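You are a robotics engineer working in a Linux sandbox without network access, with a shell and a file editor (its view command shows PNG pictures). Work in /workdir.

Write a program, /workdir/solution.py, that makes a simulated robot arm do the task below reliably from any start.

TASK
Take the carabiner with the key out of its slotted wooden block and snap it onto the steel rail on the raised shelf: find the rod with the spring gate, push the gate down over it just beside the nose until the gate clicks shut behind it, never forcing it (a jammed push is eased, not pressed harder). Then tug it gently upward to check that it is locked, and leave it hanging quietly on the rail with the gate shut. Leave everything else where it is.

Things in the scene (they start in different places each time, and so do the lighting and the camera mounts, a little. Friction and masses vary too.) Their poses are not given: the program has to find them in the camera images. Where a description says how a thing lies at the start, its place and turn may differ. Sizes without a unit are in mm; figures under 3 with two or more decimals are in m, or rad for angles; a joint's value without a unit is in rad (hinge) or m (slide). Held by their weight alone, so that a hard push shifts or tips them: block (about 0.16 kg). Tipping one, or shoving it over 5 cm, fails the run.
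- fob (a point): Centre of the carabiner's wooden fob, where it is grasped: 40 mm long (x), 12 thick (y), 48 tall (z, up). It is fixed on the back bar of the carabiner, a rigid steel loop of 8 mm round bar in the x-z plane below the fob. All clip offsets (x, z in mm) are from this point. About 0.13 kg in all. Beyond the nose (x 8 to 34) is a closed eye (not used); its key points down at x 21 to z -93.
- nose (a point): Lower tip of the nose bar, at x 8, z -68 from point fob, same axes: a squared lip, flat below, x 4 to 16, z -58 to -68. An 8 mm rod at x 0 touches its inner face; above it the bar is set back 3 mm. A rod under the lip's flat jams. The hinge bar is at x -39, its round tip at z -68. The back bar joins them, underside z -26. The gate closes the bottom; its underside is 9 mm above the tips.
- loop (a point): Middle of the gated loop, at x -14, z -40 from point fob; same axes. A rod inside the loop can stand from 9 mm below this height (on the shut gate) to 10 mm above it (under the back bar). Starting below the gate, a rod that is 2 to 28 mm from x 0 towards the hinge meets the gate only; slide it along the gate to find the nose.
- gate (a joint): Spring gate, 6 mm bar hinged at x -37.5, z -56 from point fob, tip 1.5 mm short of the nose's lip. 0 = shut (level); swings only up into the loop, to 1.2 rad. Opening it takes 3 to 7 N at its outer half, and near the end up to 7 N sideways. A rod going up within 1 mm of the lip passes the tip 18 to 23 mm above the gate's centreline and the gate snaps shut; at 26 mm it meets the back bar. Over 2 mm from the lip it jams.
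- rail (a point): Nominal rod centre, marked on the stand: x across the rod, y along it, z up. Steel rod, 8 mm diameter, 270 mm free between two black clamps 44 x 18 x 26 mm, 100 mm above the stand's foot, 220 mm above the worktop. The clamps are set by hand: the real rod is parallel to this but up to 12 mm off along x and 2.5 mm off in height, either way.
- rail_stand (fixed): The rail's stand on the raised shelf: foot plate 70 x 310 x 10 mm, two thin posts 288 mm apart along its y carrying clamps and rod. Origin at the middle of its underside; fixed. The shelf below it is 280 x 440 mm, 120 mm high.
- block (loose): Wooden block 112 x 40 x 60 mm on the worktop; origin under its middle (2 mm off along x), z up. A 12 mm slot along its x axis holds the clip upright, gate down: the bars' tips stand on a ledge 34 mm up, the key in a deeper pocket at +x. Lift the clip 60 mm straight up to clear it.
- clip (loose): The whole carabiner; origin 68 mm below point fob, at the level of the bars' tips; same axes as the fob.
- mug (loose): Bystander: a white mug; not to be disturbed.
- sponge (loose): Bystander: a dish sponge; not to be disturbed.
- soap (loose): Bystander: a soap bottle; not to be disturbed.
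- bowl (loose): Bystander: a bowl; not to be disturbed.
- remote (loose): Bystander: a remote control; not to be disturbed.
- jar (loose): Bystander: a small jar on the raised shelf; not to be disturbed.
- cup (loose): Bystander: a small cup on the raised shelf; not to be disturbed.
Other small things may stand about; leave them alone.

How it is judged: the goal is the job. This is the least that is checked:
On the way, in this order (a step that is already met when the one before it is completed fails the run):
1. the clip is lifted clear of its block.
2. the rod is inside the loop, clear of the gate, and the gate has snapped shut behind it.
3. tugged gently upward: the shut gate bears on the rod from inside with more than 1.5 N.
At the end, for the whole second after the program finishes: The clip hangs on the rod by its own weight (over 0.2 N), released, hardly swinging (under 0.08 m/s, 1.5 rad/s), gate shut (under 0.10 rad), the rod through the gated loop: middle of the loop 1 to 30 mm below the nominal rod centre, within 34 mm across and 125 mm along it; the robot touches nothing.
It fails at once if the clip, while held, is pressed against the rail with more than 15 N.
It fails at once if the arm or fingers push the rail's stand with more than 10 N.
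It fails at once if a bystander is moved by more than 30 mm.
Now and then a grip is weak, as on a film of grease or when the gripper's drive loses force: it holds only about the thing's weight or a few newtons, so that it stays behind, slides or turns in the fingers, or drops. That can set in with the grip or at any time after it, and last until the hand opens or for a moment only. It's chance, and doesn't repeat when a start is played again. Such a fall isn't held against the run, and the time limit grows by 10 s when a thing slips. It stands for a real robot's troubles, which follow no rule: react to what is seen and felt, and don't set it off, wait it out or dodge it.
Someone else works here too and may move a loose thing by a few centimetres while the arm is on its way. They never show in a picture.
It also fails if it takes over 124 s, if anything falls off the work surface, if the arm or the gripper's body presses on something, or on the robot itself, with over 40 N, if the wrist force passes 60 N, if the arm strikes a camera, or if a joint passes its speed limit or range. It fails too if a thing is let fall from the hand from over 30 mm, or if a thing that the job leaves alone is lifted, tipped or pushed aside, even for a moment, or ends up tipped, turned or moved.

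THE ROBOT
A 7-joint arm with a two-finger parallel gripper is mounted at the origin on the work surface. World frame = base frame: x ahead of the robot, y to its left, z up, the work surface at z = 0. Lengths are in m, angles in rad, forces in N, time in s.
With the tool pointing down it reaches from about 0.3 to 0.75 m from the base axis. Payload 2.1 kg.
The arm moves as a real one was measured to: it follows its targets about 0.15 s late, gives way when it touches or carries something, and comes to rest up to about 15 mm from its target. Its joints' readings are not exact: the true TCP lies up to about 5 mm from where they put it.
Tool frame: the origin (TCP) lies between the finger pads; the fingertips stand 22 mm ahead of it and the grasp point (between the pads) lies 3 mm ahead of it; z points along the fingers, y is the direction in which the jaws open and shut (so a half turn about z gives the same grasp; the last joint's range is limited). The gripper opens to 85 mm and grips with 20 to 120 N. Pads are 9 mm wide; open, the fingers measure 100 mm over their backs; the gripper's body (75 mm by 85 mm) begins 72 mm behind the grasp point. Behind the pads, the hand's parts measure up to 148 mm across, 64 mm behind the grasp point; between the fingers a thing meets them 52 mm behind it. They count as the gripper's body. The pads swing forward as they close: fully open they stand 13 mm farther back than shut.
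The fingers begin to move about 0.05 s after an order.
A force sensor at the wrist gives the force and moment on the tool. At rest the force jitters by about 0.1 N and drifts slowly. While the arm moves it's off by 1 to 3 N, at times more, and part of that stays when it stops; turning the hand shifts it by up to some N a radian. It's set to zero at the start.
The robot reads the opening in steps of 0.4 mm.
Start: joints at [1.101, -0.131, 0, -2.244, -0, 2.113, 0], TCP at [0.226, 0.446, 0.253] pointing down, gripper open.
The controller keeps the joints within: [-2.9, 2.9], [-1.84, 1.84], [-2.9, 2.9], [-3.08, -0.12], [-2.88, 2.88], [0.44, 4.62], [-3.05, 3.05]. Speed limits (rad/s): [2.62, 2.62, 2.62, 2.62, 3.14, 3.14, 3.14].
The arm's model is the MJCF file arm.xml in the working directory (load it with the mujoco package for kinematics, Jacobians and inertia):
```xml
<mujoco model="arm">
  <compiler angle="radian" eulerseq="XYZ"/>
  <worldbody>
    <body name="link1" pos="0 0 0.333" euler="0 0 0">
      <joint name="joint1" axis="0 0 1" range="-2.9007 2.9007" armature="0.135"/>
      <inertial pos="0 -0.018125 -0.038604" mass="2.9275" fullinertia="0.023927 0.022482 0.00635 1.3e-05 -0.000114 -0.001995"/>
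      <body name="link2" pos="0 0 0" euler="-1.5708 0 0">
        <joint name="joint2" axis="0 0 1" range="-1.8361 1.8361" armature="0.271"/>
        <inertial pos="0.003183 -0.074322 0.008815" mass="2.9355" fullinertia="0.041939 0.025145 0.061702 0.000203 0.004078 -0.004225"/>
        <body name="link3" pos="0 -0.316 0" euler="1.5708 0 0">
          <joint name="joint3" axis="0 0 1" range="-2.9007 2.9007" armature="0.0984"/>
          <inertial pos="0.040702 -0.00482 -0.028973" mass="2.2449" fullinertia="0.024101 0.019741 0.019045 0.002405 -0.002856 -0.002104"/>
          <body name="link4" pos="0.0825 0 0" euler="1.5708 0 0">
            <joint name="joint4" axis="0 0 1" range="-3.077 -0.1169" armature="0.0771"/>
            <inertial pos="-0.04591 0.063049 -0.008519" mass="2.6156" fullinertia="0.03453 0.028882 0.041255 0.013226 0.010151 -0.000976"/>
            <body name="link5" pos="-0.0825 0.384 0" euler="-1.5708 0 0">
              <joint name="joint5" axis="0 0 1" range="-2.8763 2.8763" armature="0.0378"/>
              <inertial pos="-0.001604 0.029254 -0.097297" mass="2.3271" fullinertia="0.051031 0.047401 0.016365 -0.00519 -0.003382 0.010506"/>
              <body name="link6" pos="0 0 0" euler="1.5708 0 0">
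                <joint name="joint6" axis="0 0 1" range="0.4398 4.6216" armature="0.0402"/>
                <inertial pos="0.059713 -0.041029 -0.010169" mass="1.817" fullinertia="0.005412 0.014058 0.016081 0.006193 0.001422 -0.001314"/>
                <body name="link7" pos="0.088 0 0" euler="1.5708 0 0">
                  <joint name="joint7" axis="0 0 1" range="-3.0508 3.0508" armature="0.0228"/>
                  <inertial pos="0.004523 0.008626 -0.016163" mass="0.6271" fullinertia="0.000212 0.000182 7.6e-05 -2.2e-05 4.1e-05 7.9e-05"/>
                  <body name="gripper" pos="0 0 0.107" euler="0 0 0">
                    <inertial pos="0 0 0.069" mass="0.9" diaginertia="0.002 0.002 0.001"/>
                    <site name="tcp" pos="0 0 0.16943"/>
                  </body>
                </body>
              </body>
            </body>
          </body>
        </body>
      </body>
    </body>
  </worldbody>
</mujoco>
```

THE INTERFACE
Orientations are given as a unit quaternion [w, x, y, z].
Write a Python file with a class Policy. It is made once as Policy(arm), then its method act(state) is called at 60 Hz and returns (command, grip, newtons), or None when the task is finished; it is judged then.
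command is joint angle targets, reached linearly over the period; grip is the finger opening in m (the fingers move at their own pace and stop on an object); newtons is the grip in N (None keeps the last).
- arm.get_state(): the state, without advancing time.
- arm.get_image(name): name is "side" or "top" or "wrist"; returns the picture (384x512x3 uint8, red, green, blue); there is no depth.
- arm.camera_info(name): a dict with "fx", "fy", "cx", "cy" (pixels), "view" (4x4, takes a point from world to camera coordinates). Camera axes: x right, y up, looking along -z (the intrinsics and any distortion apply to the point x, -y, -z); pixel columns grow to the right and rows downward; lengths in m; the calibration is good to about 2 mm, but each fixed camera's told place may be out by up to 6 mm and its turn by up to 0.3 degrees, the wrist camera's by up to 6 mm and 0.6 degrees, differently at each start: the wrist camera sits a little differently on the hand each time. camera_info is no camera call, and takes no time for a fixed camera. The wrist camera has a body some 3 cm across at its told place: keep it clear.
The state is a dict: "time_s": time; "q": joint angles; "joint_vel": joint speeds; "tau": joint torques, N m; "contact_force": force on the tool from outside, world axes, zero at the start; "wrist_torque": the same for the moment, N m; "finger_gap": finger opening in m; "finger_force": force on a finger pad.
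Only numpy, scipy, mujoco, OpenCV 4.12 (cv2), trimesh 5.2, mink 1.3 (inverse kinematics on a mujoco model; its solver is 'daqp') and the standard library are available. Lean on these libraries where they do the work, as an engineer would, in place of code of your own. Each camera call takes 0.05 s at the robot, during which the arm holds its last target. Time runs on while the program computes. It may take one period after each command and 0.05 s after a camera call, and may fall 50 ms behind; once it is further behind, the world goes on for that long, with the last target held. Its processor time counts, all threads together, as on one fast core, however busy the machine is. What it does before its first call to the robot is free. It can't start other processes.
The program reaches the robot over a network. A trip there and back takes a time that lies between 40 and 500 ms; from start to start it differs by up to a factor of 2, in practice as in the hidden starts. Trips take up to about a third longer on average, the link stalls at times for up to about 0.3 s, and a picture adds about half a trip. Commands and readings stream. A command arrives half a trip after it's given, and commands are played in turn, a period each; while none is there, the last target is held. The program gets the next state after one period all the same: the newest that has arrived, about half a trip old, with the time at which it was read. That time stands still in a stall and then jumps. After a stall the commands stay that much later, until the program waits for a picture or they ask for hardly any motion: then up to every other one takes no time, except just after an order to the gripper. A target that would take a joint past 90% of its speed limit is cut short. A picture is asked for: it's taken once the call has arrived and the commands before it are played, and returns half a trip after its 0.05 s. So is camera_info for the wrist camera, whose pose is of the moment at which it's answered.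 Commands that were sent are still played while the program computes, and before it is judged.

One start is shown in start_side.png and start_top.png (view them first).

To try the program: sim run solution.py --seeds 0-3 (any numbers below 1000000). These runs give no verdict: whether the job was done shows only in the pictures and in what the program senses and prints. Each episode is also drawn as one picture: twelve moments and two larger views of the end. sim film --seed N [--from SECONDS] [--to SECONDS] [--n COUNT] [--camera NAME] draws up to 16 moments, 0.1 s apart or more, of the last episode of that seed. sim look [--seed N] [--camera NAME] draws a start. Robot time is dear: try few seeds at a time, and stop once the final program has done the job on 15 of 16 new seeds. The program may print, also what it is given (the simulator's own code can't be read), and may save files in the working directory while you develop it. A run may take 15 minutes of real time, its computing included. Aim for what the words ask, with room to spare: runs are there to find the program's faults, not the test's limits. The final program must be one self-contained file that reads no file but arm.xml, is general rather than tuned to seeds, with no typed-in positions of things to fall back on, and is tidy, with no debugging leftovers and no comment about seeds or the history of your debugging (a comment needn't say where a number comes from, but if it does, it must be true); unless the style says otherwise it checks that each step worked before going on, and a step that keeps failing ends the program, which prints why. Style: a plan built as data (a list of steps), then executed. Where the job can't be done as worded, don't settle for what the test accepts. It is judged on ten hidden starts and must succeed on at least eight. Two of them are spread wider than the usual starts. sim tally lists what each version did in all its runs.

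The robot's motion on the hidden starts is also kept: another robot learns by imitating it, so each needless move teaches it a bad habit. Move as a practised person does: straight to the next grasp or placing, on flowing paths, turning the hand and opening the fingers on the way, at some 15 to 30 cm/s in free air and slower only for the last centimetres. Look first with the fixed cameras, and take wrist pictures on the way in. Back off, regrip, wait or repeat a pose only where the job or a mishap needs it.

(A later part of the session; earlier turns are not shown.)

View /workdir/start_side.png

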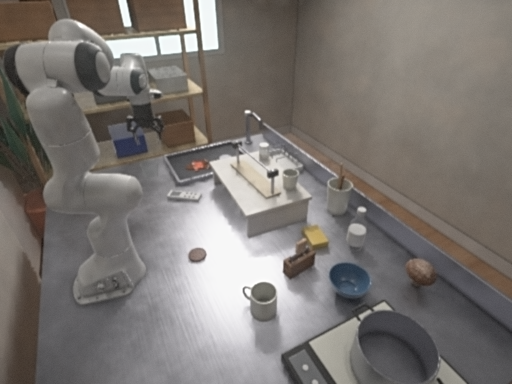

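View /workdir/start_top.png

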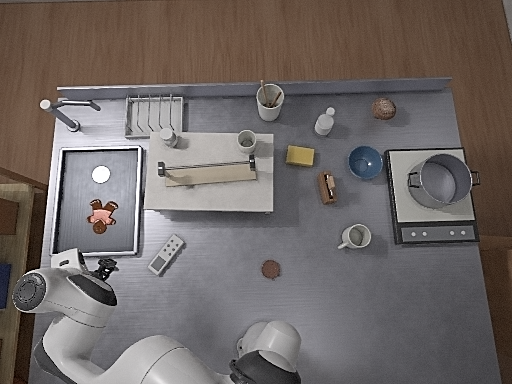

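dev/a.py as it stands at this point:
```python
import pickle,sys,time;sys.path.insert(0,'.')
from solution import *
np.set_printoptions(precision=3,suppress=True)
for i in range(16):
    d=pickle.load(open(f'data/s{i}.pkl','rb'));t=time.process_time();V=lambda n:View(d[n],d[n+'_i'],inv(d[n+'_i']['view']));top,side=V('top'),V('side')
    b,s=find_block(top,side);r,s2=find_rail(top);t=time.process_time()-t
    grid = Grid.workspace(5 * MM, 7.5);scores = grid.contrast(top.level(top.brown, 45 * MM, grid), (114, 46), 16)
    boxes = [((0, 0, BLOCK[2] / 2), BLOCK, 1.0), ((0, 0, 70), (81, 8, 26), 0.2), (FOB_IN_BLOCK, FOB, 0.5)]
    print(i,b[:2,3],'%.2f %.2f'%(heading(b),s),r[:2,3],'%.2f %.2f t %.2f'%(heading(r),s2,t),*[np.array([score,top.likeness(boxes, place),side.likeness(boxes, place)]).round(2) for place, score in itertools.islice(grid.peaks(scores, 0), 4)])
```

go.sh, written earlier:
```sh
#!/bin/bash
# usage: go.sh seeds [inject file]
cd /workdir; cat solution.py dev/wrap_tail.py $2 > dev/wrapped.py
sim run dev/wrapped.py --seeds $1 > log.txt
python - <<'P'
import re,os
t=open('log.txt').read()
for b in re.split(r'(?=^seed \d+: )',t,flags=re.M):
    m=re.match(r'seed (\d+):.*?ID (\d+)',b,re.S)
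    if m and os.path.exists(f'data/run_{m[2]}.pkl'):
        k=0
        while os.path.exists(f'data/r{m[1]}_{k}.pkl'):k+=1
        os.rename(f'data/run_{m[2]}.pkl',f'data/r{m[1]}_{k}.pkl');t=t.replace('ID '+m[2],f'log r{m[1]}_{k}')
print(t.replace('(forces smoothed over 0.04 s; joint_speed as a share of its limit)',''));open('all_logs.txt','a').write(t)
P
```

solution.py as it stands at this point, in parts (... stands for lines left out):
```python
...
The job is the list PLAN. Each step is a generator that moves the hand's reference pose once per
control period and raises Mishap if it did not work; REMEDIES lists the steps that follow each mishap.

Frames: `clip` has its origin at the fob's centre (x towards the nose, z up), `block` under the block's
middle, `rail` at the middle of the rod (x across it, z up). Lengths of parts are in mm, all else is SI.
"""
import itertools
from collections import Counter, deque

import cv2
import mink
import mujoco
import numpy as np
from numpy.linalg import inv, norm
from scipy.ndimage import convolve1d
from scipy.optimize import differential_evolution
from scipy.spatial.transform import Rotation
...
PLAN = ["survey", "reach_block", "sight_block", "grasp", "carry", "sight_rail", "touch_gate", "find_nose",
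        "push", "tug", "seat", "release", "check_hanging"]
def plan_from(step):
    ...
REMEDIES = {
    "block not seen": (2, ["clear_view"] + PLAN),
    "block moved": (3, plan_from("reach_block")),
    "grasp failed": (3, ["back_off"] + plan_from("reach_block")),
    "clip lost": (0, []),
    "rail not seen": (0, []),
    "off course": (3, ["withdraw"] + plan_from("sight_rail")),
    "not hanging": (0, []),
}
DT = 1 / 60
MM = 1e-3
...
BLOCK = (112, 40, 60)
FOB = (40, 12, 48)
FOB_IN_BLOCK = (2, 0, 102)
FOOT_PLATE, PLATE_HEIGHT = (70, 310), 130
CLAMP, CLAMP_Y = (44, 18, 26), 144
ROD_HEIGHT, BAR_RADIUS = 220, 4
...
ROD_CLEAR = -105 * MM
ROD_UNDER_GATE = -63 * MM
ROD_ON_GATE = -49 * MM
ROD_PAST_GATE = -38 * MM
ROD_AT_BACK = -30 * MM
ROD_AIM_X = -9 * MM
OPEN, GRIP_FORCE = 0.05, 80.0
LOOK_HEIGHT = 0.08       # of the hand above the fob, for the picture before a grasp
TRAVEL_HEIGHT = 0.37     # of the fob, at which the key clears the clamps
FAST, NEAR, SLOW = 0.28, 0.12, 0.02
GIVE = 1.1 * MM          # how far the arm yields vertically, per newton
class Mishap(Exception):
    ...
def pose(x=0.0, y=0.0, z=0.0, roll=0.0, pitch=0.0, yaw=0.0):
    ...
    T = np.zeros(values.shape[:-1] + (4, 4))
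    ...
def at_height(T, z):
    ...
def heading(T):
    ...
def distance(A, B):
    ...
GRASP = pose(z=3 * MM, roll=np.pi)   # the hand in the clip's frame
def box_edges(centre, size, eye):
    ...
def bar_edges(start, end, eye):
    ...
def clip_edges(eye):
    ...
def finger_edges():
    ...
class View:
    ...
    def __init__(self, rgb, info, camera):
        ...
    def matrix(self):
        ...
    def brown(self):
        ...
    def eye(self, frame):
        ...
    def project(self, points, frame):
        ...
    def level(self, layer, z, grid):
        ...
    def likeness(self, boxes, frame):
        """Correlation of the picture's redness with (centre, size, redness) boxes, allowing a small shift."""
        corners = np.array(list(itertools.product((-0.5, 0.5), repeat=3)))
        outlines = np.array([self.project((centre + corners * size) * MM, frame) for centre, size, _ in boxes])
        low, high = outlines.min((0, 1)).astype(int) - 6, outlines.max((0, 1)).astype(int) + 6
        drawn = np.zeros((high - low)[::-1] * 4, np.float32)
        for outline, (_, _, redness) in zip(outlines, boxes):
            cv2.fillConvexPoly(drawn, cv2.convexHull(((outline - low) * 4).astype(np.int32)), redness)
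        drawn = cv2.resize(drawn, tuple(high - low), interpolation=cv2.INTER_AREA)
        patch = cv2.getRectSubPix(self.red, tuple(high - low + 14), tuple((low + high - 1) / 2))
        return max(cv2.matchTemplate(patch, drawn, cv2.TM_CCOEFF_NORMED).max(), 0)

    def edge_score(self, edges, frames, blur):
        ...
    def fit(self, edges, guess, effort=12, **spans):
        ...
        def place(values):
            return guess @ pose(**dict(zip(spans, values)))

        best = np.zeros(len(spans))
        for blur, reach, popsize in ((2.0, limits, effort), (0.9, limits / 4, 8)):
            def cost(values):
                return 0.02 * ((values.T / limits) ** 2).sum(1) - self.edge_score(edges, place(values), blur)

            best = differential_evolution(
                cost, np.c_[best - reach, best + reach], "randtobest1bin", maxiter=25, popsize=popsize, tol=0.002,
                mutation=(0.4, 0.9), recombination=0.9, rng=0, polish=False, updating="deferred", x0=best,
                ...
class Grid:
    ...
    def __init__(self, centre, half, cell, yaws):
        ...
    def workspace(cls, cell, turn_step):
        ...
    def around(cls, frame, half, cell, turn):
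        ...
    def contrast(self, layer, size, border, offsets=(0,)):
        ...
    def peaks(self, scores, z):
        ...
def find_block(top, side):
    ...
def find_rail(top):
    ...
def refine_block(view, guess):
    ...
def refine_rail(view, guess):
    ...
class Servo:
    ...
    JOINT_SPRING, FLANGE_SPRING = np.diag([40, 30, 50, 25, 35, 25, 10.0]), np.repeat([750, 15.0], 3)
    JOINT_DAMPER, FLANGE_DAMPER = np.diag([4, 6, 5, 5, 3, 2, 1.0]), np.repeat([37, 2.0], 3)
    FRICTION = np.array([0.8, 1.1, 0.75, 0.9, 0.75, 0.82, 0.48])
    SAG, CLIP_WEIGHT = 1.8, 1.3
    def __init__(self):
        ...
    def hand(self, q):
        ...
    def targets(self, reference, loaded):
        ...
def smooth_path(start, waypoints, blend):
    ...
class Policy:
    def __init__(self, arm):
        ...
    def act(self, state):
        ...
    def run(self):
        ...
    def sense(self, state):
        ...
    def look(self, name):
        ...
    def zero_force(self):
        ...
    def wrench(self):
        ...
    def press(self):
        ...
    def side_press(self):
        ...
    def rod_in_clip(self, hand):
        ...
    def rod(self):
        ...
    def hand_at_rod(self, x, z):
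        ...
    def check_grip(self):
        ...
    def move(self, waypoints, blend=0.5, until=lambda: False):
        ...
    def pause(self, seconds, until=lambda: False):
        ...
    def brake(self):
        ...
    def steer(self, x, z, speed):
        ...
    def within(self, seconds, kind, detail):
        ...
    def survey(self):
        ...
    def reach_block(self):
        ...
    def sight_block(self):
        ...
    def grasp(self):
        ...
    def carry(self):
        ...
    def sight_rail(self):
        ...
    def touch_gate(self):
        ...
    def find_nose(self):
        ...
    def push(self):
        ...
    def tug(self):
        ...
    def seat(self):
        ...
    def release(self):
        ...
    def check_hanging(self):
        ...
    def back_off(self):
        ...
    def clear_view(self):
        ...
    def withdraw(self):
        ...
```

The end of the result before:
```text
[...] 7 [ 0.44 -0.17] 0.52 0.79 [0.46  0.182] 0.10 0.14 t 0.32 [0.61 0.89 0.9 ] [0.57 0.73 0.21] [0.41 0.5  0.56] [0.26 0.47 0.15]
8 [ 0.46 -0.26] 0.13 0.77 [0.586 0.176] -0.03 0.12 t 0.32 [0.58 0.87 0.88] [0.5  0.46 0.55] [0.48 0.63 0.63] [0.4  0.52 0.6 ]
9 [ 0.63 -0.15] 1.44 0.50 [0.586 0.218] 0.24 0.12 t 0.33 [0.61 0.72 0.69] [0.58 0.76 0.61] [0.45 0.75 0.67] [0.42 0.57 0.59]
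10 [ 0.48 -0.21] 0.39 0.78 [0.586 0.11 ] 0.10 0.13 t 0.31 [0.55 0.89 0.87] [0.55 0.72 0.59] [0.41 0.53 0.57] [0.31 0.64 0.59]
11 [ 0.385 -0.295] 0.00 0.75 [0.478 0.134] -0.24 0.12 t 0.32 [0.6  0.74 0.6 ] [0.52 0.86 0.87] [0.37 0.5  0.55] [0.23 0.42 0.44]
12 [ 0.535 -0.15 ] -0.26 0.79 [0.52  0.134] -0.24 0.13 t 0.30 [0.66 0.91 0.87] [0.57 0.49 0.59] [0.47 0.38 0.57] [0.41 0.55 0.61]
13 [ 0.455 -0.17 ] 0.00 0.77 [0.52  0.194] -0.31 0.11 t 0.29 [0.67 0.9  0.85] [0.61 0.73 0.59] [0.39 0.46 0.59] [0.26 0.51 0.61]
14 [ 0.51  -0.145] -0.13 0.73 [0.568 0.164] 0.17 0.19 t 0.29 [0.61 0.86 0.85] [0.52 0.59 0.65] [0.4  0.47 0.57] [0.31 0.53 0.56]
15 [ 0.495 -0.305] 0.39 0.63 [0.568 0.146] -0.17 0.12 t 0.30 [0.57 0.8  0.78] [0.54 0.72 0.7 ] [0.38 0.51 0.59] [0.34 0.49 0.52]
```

```bash
cd /workdir; python - <<'E'
s=open('solution.py').read()
a=s.index('    @property\n    def brown');b=s.index('    def eye')
s=s[:a]+'''    @cached_property
    def wood(self):
        """The redness of the pixels whose hue could be wood's, zero for the others."""
        return np.minimum(self.red, 2 * self.yellow).clip(0) * np.clip((2 * self.red + 0.15 - self.yellow) / 0.1, 0, 1)

    @cached_property
    def brown(self):
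        return np.clip(self.wood / 0.15, 0, 1)

'''+s[b:]
s=s.replace('getRectSubPix(self.red','getRectSubPix(self.wood').replace('from collections import Counter, deque\n','from collections import Counter, deque\nfrom functools import cached_property\n')
open('solution.py','w').write(s)
E
python dev/a.py
```

```text
0 [ 0.47  -0.115] -0.13 0.80 [0.568 0.188] 0.03 0.13 t 0.40 [0.68 0.91 0.89] [0.55 0.46 0.32] [0.45 0.62 0.48] [0.41 0.51 0.43]
1 [ 0.52  -0.205] -0.26 0.74 [0.562 0.11 ] 0.03 0.15 t 0.30 [0.66 0.88 0.85] [0.54 0.47 0.51] [0.47 0.65 0.67] [0.37 0.5  0.55]
2 [ 0.445 -0.205] -0.39 0.79 [0.472 0.086] -0.31 0.15 t 0.30 [0.61 0.91 0.87] [0.6  0.69 0.37] [0.42 0.53 0.39] [0.29 0.58 0.44]
3 [ 0.56  -0.225] -0.26 0.76 [0.496 0.146] -0.17 0.12 t 0.30 [0.55 0.72 0.27] [0.54 0.87 0.87] [0.41 0.56 0.33] [0.3  0.61 0.27]
4 [ 0.5 -0.2] 0.13 0.74 [0.592 0.152] -0.24 0.15 t 0.30 [0.59 0.85 0.87] [0.56 0.73 0.42] [0.4  0.51 0.28] [0.31 0.62 0.46]
5 [ 0.485 -0.275] -0.39 0.69 [0.544 0.11 ] -0.24 0.14 t 0.31 [0.58 0.87 0.79] [0.53 0.45 0.5 ] [0.46 0.66 0.68] [0.41 0.52 0.49]
6 [ 0.355 -0.28 ] 0.00 0.77 [0.514 0.176] -0.10 0.15 t 0.30 [0.61 0.88 0.88] [0.56 0.51 0.16] [0.46 0.66 0.39] [0.4  0.52 0.5 ]
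7 [ 0.44 -0.17] 0.52 0.80 [0.46  0.182] 0.10 0.14 t 0.37 [0.61 0.89 0.9 ] [0.6  0.72 0.13] [0.41 0.51 0.46] [0.28 0.45 0.16]
8 [ 0.46 -0.26] 0.13 0.76 [0.586 0.176] -0.03 0.12 t 0.31 [0.58 0.87 0.87] [0.57 0.46 0.37] [0.46 0.64 0.49] [0.4  0.52 0.26]
9 [ 0.505 -0.245] 0.26 0.62 [0.586 0.218] 0.24 0.12 t 0.30 [0.61 0.7  0.53] [0.58 0.88 0.71] [0.42 0.57 0.49] [0.23 0.41 0.31]
10 [ 0.48 -0.21] 0.39 0.76 [0.586 0.11 ] 0.10 0.13 t 0.29 [0.55 0.89 0.84] [0.55 0.72 0.43] [0.41 0.53 0.  ] [0.31 0.63 0.43]
11 [ 0.385 -0.295] 0.00 0.72 [0.478 0.134] -0.24 0.12 t 0.30 [0.6  0.7  0.32] [0.52 0.87 0.84] [0.37 0.5  0.29] [0.23 0.43 0.23]
12 [ 0.535 -0.15 ] -0.26 0.78 [0.52  0.134] -0.24 0.13 t 0.31 [0.66 0.91 0.86] [0.56 0.74 0.6 ] [0.41 0.55 0.57] [0.32 0.64 0.5 ]
13 [ 0.455 -0.17 ] 0.00 0.75 [0.52  0.194] -0.31 0.11 t 0.30 [0.67 0.9  0.83] [0.61 0.75 0.37] [0.39 0.46 0.53] [0.26 0.51 0.61]
14 [ 0.51  -0.145] -0.13 0.73 [0.568 0.164] 0.17 0.19 t 0.32 [0.61 0.87 0.84] [0.52 0.73 0.6 ] [0.4  0.47 0.48] [0.34 0.38 0.37]
15 [ 0.495 -0.305] 0.39 0.68 [0.568 0.146] -0.17 0.12 t 0.32 [0.57 0.89 0.77] [0.54 0.75 0.69] [0.38 0.52 0.53] [0.34 0.43 0.47]
```

```bash
cd /workdir; dev/go.sh 0-3; python dev/show.py r2_0 5; python dev/show.py pics r0_0 r1_0 r2_0 r3_0
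```

View /workdir/pics/z.png

View /workdir/pics/w.png

```text
seed 0: stopped at 5.00 s: the program stopped with an error, or used up its computing time (5.0 s, 0.23 s of it while the program computed)
  peaks : {'wrist_N': 1.53, 'joint_speed': 0.28}
  printed:
    Traceback (most recent call last):
    TypeError: View.fit.<locals>.cost() takes 1 positional argument but 15 were given
    
    The above exception was the direct cause of the following exception:
    
    Traceback (most recent call last):
    TypeError: The map-like callable must be of the form f(func, iterable)
    
    The above exception was the direct cause of the following exception:
    
    Traceback (most recent call last):
      File "/workdir/dev/wrapped.py", line 687, in act
        r=_Base.act(s,st)
      File "/workdir/dev/wrapped.py", line 387, in act
        if next(self.job, "finished") == "finished":
           ~~~~^^^^^^^^^^^^^^^^^^^^^^
      File "/workdir/dev/wrapped.py", line 397, in run
        yield from getattr(self, step)() or ()
                   ~~~~~~~~~~~~~~~~~~~^^
      File "/workdir/dev/wrapped.py", line 679, in w
        s.tag=n;s.steps.append('%s %.1f'%(n,s.state['time_s']));return f()
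                                                                       ~^^
      File "/workdir/dev/wrapped.py", line 524, in sight_block
        fingers, _ = view.fit(finger_edges(), self.hand, x=6 * MM, y=8 * MM, z=6 * MM)
                     ~~~~~~~~^^^^^^^^^^^^^^^^^^^^^^^^^^^^^^^^^^^^^^^^^^^^^^^^^^^^^^^^^
      File "/workdir/dev/wrapped.py", line 661, in _f
        r=_fit(self,edges,guess,*a,**k);d=inv(guess)@r[0]
      File "/workdir/dev/wrapped.py", line 216, in fit
        best = differential_evolution(
               ~~~~~~~~~~~~~~~~~~~~~~^
    RuntimeError: The map-like callable must be of the form f(func, iterable), returning a sequence of numbers the same length as 'iterable'
    ID 68559
seed 1: stopped at 5.57 s: the program stopped with an error, or used up its computing time (5.57 s, 0.24 s of it while the program computed)
  peaks : {'wrist_N': 1.59, 'joint_speed': 0.27}
  printed:
    Traceback (most recent call last):
    TypeError: View.fit.<locals>.cost() takes 1 positional argument but 15 were given
    
    The above exception was the direct cause of the following exception:
    
    Traceback (most recent call last):
    TypeError: The map-like callable must be of the form f(func, iterable)
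    
    The above exception was the direct cause of the following exception:
    
    Traceback (most recent call last):
      File "/workdir/dev/wrapped.py", line 687, in act
        r=_Base.act(s,st)
      File "/workdir/dev/wrapped.py", line 387, in act
        if next(self.job, "finished") == "finished":
           ~~~~^^^^^^^^^^^^^^^^^^^^^^
      File "/workdir/dev/wrapped.py", line 397, in run
        yield from getattr(self, step)() or ()
                   ~~~~~~~~~~~~~~~~~~~^^
      File "/workdir/dev/wrapped.py", line 679, in w
        s.tag=n;s.steps.append('%s %.1f'%(n,s.state['time_s']));return f()
                                                                       ~^^
      File "/workdir/dev/wrapped.py", line 524, in sight_block
        fingers, _ = view.fit(finger_edges(), self.hand, x=6 * MM, y=8 * MM, z=6 * MM)
                     ~~~~~~~~^^^^^^^^^^^^^^^^^^^^^^^^^^^^^^^^^^^^^^^^^^^^^^^^^^^^^^^^^
      File "/workdir/dev/wrapped.py", line 661, in _f
        r=_fit(self,edges,guess,*a,**k);d=inv(guess)@r[0]
      File "/workdir/dev/wrapped.py", line 216, in fit
        best = differential_evolution(
               ~~~~~~~~~~~~~~~~~~~~~~^
    RuntimeError: The map-like callable must be of the form f(func, iterable), returning a sequence of numbers the same length as 'iterable'
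    ID 70288
seed 2: stopped at 5.16 s: the program stopped with an error, or used up its computing time (5.16 s, 0.22 s of it while the program computed)
  peaks : {'wrist_N': 1.55, 'joint_speed': 0.3}
  printed:
    Traceback (most recent call last):
    TypeError: View.fit.<locals>.cost() takes 1 positional argument but 15 were given
    
    The above exception was the direct cause of the following exception:
    
    Traceback (most recent call last):
    TypeError: The map-like callable must be of the form f(func, iterable)
    
    The above exception was the direct cause of the following exception:
    
    Traceback (most recent call last):
      File "/workdir/dev/wrapped.py", line 687, in act
        r=_Base.act(s,st)
      File "/workdir/dev/wrapped.py", line 387, in act
        if next(self.job, "finished") == "finished":
           ~~~~^^^^^^^^^^^^^^^^^^^^^^
      File "/workdir/dev/wrapped.py", line 397, in run
        yield from getattr(self, step)() or ()
                   ~~~~~~~~~~~~~~~~~~~^^
      File "/workdir/dev/wrapped.py", line 679, in w
        s.tag=n;s.steps.append('%s %.1f'%(n,s.state['time_s']));return f()
                                                                       ~^^
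      File "/workdir/dev/wrapped.py", line 524, in sight_block
        fingers, _ = view.fit(finger_edges(), self.hand, x=6 * MM, y=8 * MM, z=6 * MM)
                     ~~~~~~~~^^^^^^^^^^^^^^^^^^^^^^^^^^^^^^^^^^^^^^^^^^^^^^^^^^^^^^^^^
      File "/workdir/dev/wrapped.py", line 661, in _f
        r=_fit(self,edges,guess,*a,**k);d=inv(guess)@r[0]
      File "/workdir/dev/wrapped.py", line 216, in fit
        best = differential_evolution(
               ~~~~~~~~~~~~~~~~~~~~~~^
    RuntimeError: The map-like callable must be of the form f(func, iterable), returning a sequence of numbers the same length as 'iterable'
    ID 54487
seed 3: stopped at 5.32 s: the program stopped with an error, or used up its computing time (5.32 s, 0.17 s of it while the program computed)
  peaks : {'wrist_N': 1.57, 'joint_speed': 0.27}
  printed:
    Traceback (most recent call last):
    TypeError: View.fit.<locals>.cost() takes 1 positional argument but 15 were given
    
    The above exception was the direct cause of the following exception:
    
    Traceback (most recent call last):
    TypeError: The map-like callable must be of the form f(func, iterable)
    
    The above exception was the direct cause of the following exception:
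    
    Traceback (most recent call last):
      File "/workdir/dev/wrapped.py", line 687, in act
        r=_Base.act(s,st)
      File "/workdir/dev/wrapped.py", line 387, in act
        if next(self.job, "finished") == "finished":
           ~~~~^^^^^^^^^^^^^^^^^^^^^^
      File "/workdir/dev/wrapped.py", line 397, in run
        yield from getattr(self, step)() or ()
                   ~~~~~~~~~~~~~~~~~~~^^
      File "/workdir/dev/wrapped.py", line 679, in w
        s.tag=n;s.steps.append('%s %.1f'%(n,s.state['time_s']));return f()
                                                                       ~^^
      File "/workdir/dev/wrapped.py", line 524, in sight_block
        fingers, _ = view.fit(finger_edges(), self.hand, x=6 * MM, y=8 * MM, z=6 * MM)
                     ~~~~~~~~^^^^^^^^^^^^^^^^^^^^^^^^^^^^^^^^^^^^^^^^^^^^^^^^^^^^^^^^^
      File "/workdir/dev/wrapped.py", line 661, in _f
        r=_fit(self,edges,guess,*a,**k);d=inv(guess)@r[0]
      File "/workdir/dev/wrapped.py", line 216, in fit
        best = differential_evolution(
               ~~~~~~~~~~~~~~~~~~~~~~^
    RuntimeError: The map-like callable must be of the form f(func, iterable), returning a sequence of numbers the same length as 'iterable'
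    ID 10434
seed 0 drawn, picture: /workdir/pics/film_27_0.png
seed 1 drawn, picture: /workdir/pics/film_27_1.png
seed 2 drawn, picture: /workdir/pics/film_27_2.png
seed 3 drawn, picture: /workdir/pics/film_27_3.png
4 run

Traceback (most recent call last):
  File "/workdir/dev/show.py", line 21, in <module>
    log,pics,fits=pickle.load(open(f'data/{sys.argv[1]}.pkl','rb'))
                              ~~~~^^^^^^^^^^^^^^^^^^^^^^^^^^^^^^^^
FileNotFoundError: [Errno 2] No such file or directory: 'data/r2_0.pkl'
Traceback (most recent call last):
  File "/workdir/dev/show.py", line 18, in <module>
    log,pics,fits=pickle.load(open(f'data/{f}.pkl','rb'));W+=[overlay(pics,fits,i) for i in range(2,len(pics))]
                              ~~~~^^^^^^^^^^^^^^^^^^^^^^
FileNotFoundError: [Errno 2] No such file or directory: 'data/r0_0.pkl'
```

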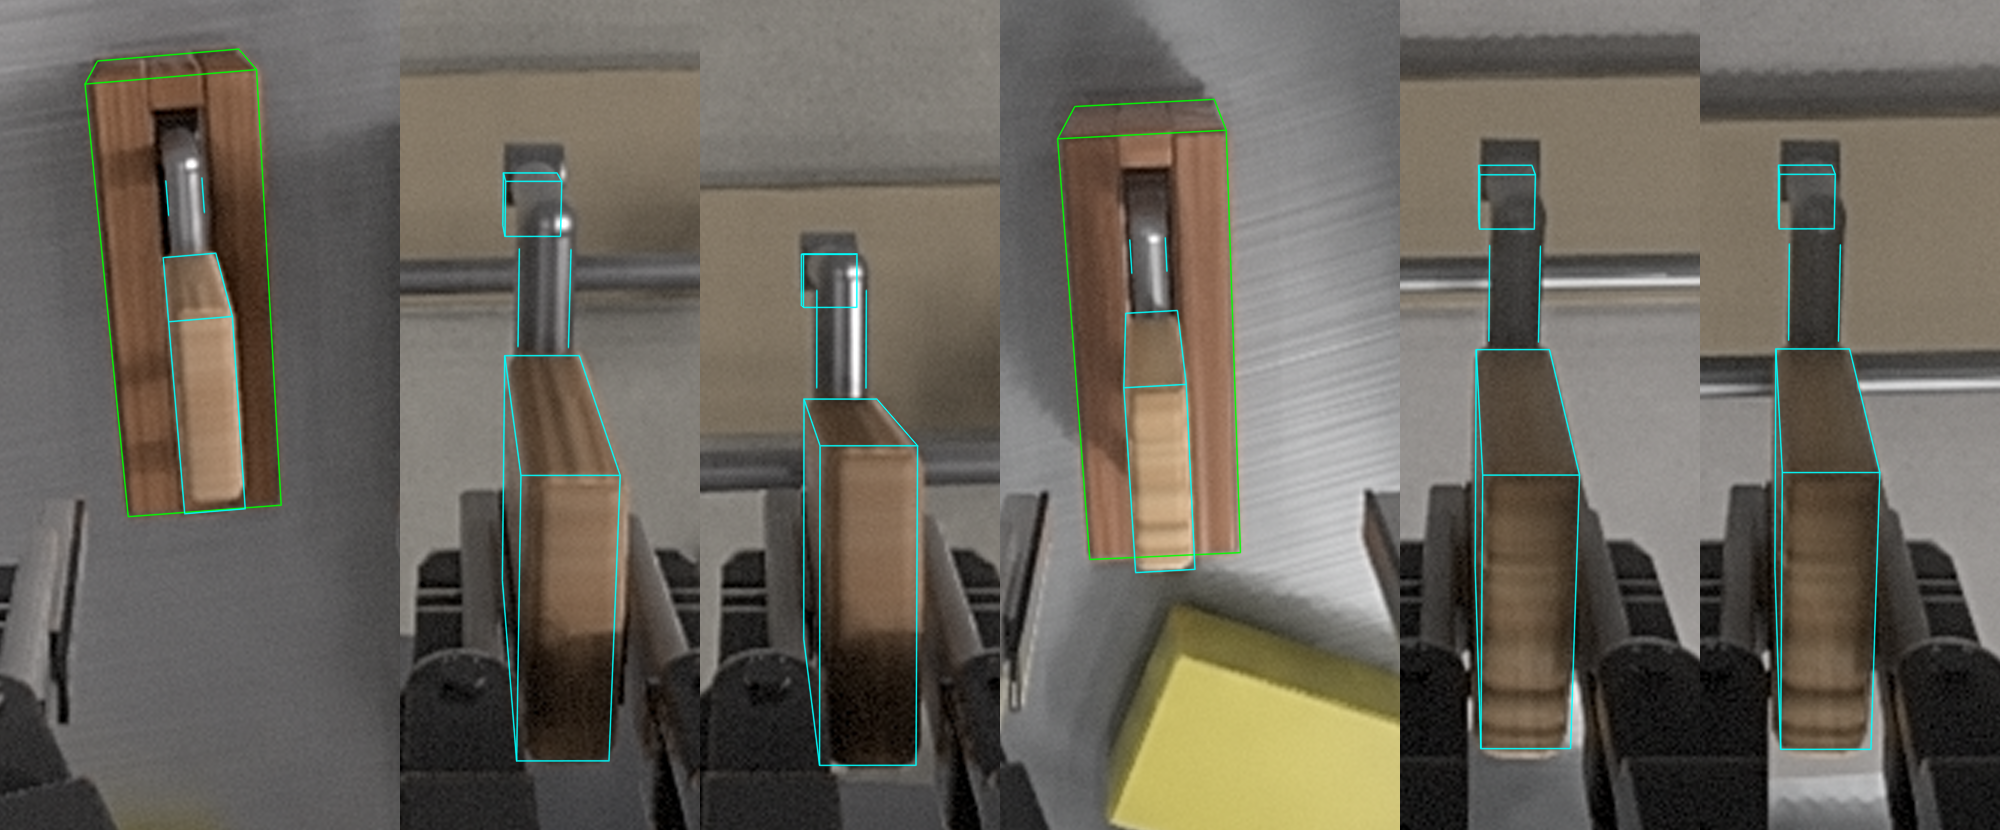

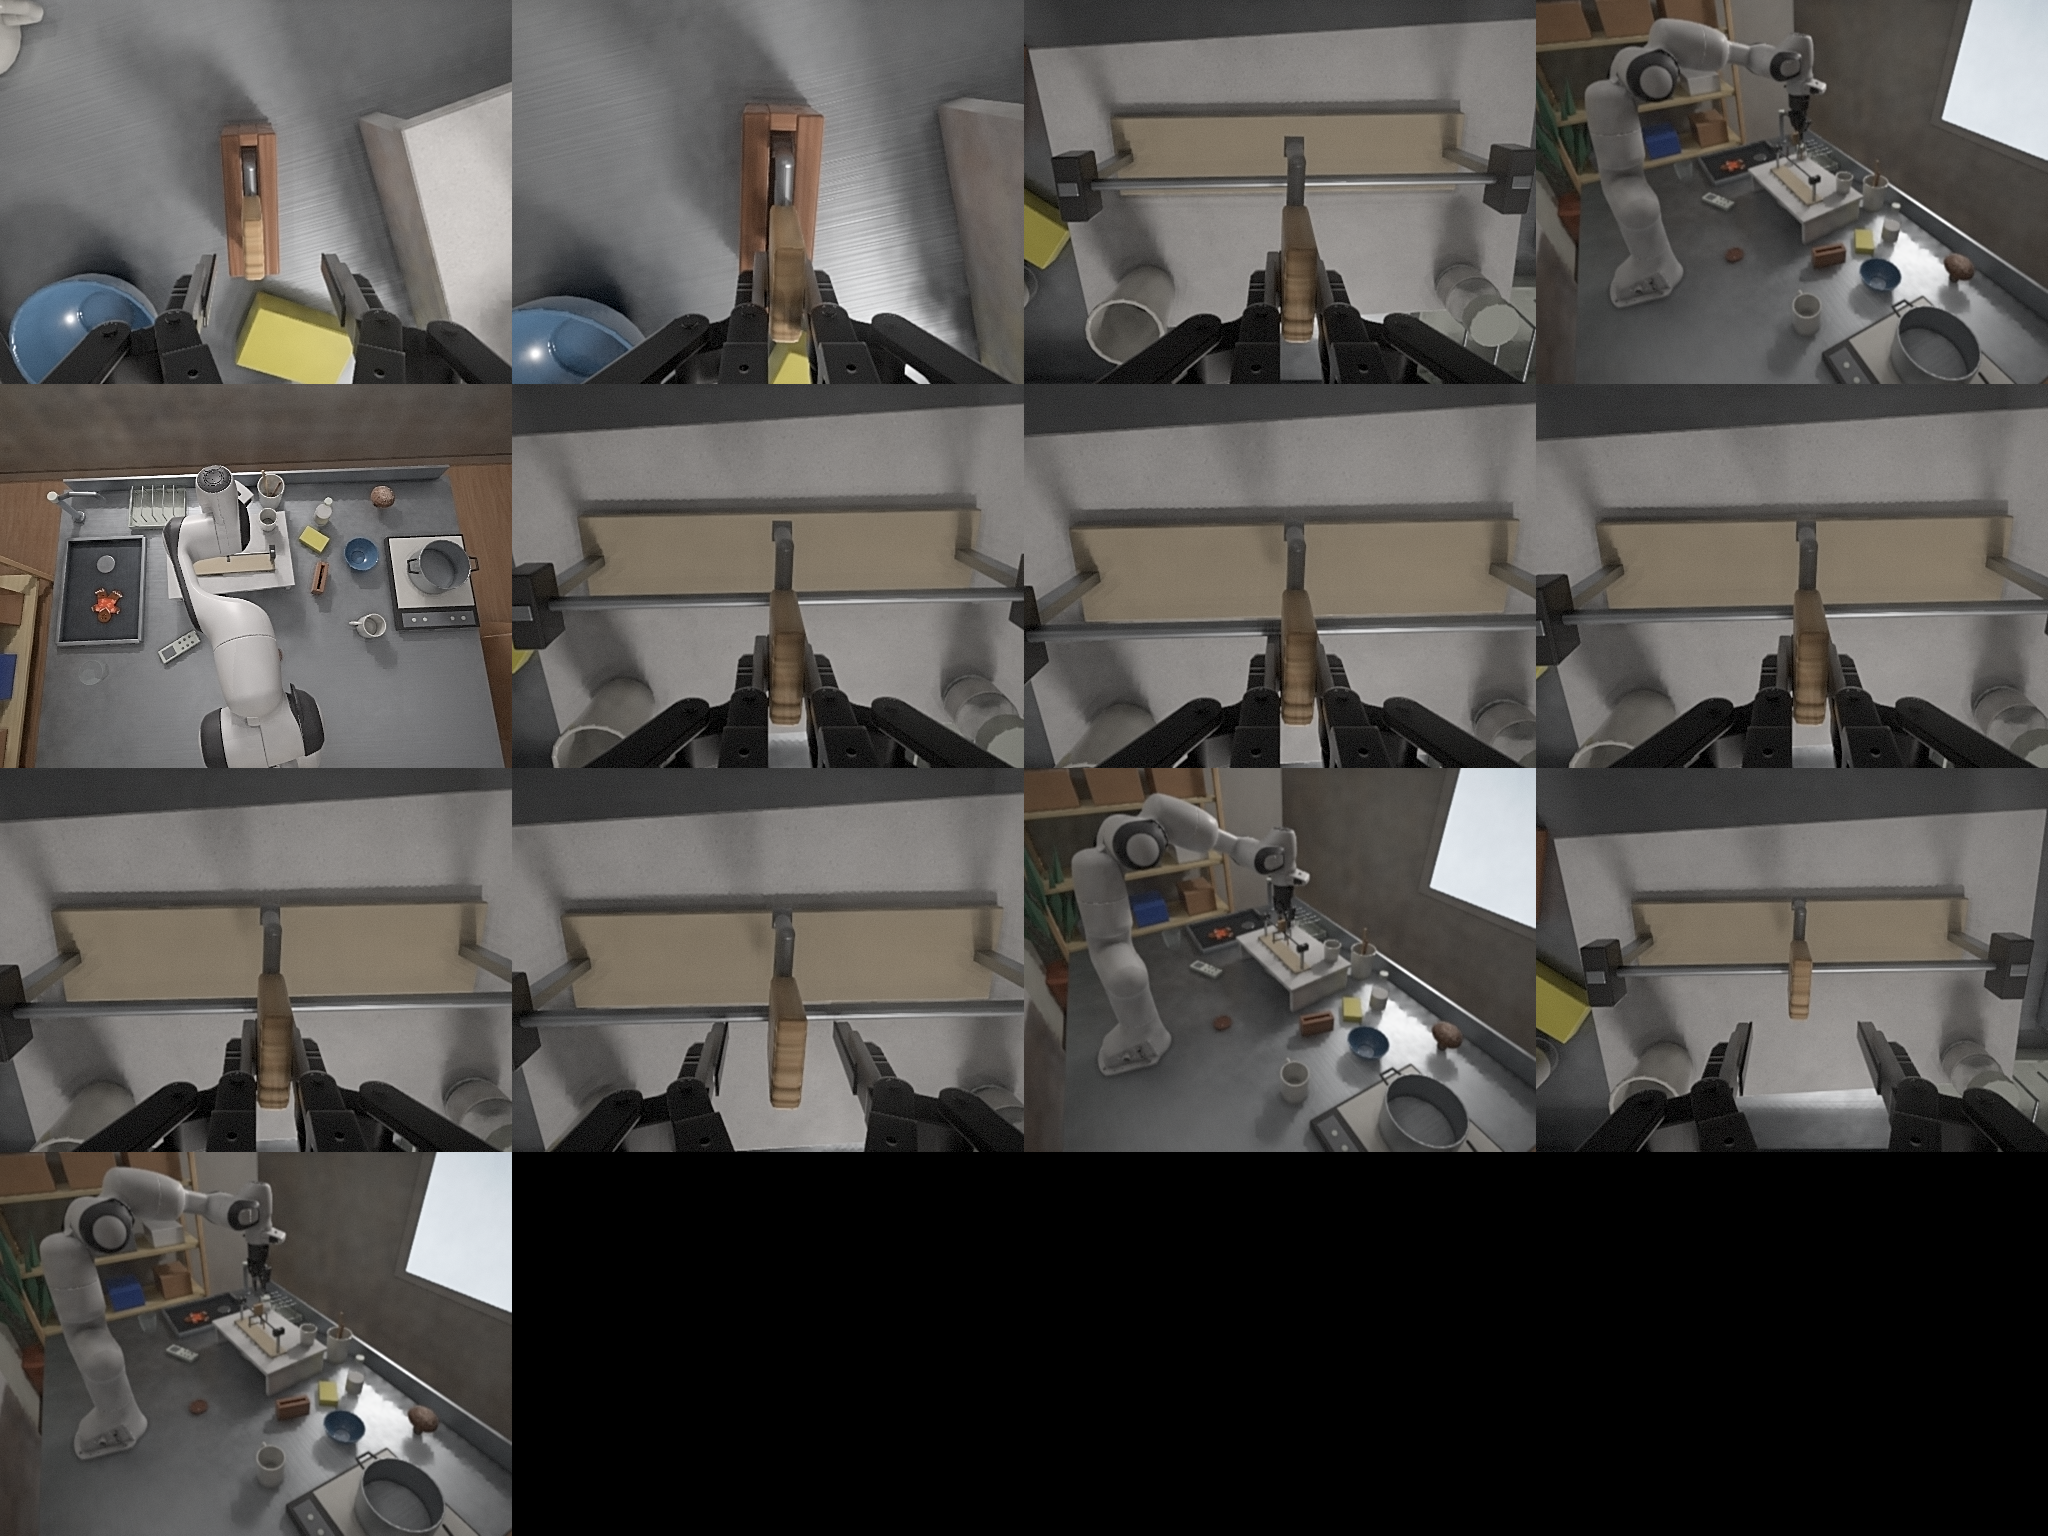

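```bash
cd /workdir; sed -i 's/best + reach\], "randtobest1bin", maxiter=25, popsize=popsize, tol=0.002,/best + reach], strategy="randtobest1bin", maxiter=25, popsize=popsize,/; s/^                mutation=(0.4, 0.9), recomb/                tol=0.002, mutation=(0.4, 0.9), recomb/' solution.py; dev/go.sh 2 | tail -40; python dev/show.py r2_0 4.5
```

```text
seed 2: ran (20.15 s, 0.49 s of it while the program computed)
  peaks : {'wrist_N': 7.48, 'joint_speed': 0.3}
  printed:
    log r2_0
       fit sight_block 12 [ 1.6 -0.1 -0.7] [ 0. -0. -0.] 0.43
       fit sight_block 7 [ 2.3  0.4 -2.8] [ 0.   0.  -0.3] 0.59
       fit sight_block 9 [0.5 0.6 0. ] [-0.6 -0.   0. ] 0.64
       fit sight_rail 26 [-0.7 -1.8  0.2] [0.  0.  0.7] 0.49
       fit sight_rail 12 [ 1.   1.7 -2.8] [-0.  -1.4 -0. ] 0.53
       fit check_hanging 12 [ 6.8 -2.1 -0.7] [ 2.4 -5.1  0.1] 0.44
    Done: the clip is locked and hangs on the rail.
    survey 0.0, reach_block 0.8, sight_block 4.7, grasp 5.1, carry 6.7, sight_rail 9.8, touch_gate 10.3, find_nose 12.2, push 13.2, tug 14.9, seat 15.9, release 16.9, check_hanging 18.1
    peak {'touch_gate': 1.6, 'find_nose': 4.0, 'push': 4.7, 'tug': 7.6, 'seat': 4.5}
seed 2 drawn, picture: /workdir/pics/film_28_2.png
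1 run
```

View /workdir/pics/z.png

View /workdir/pics/w.png

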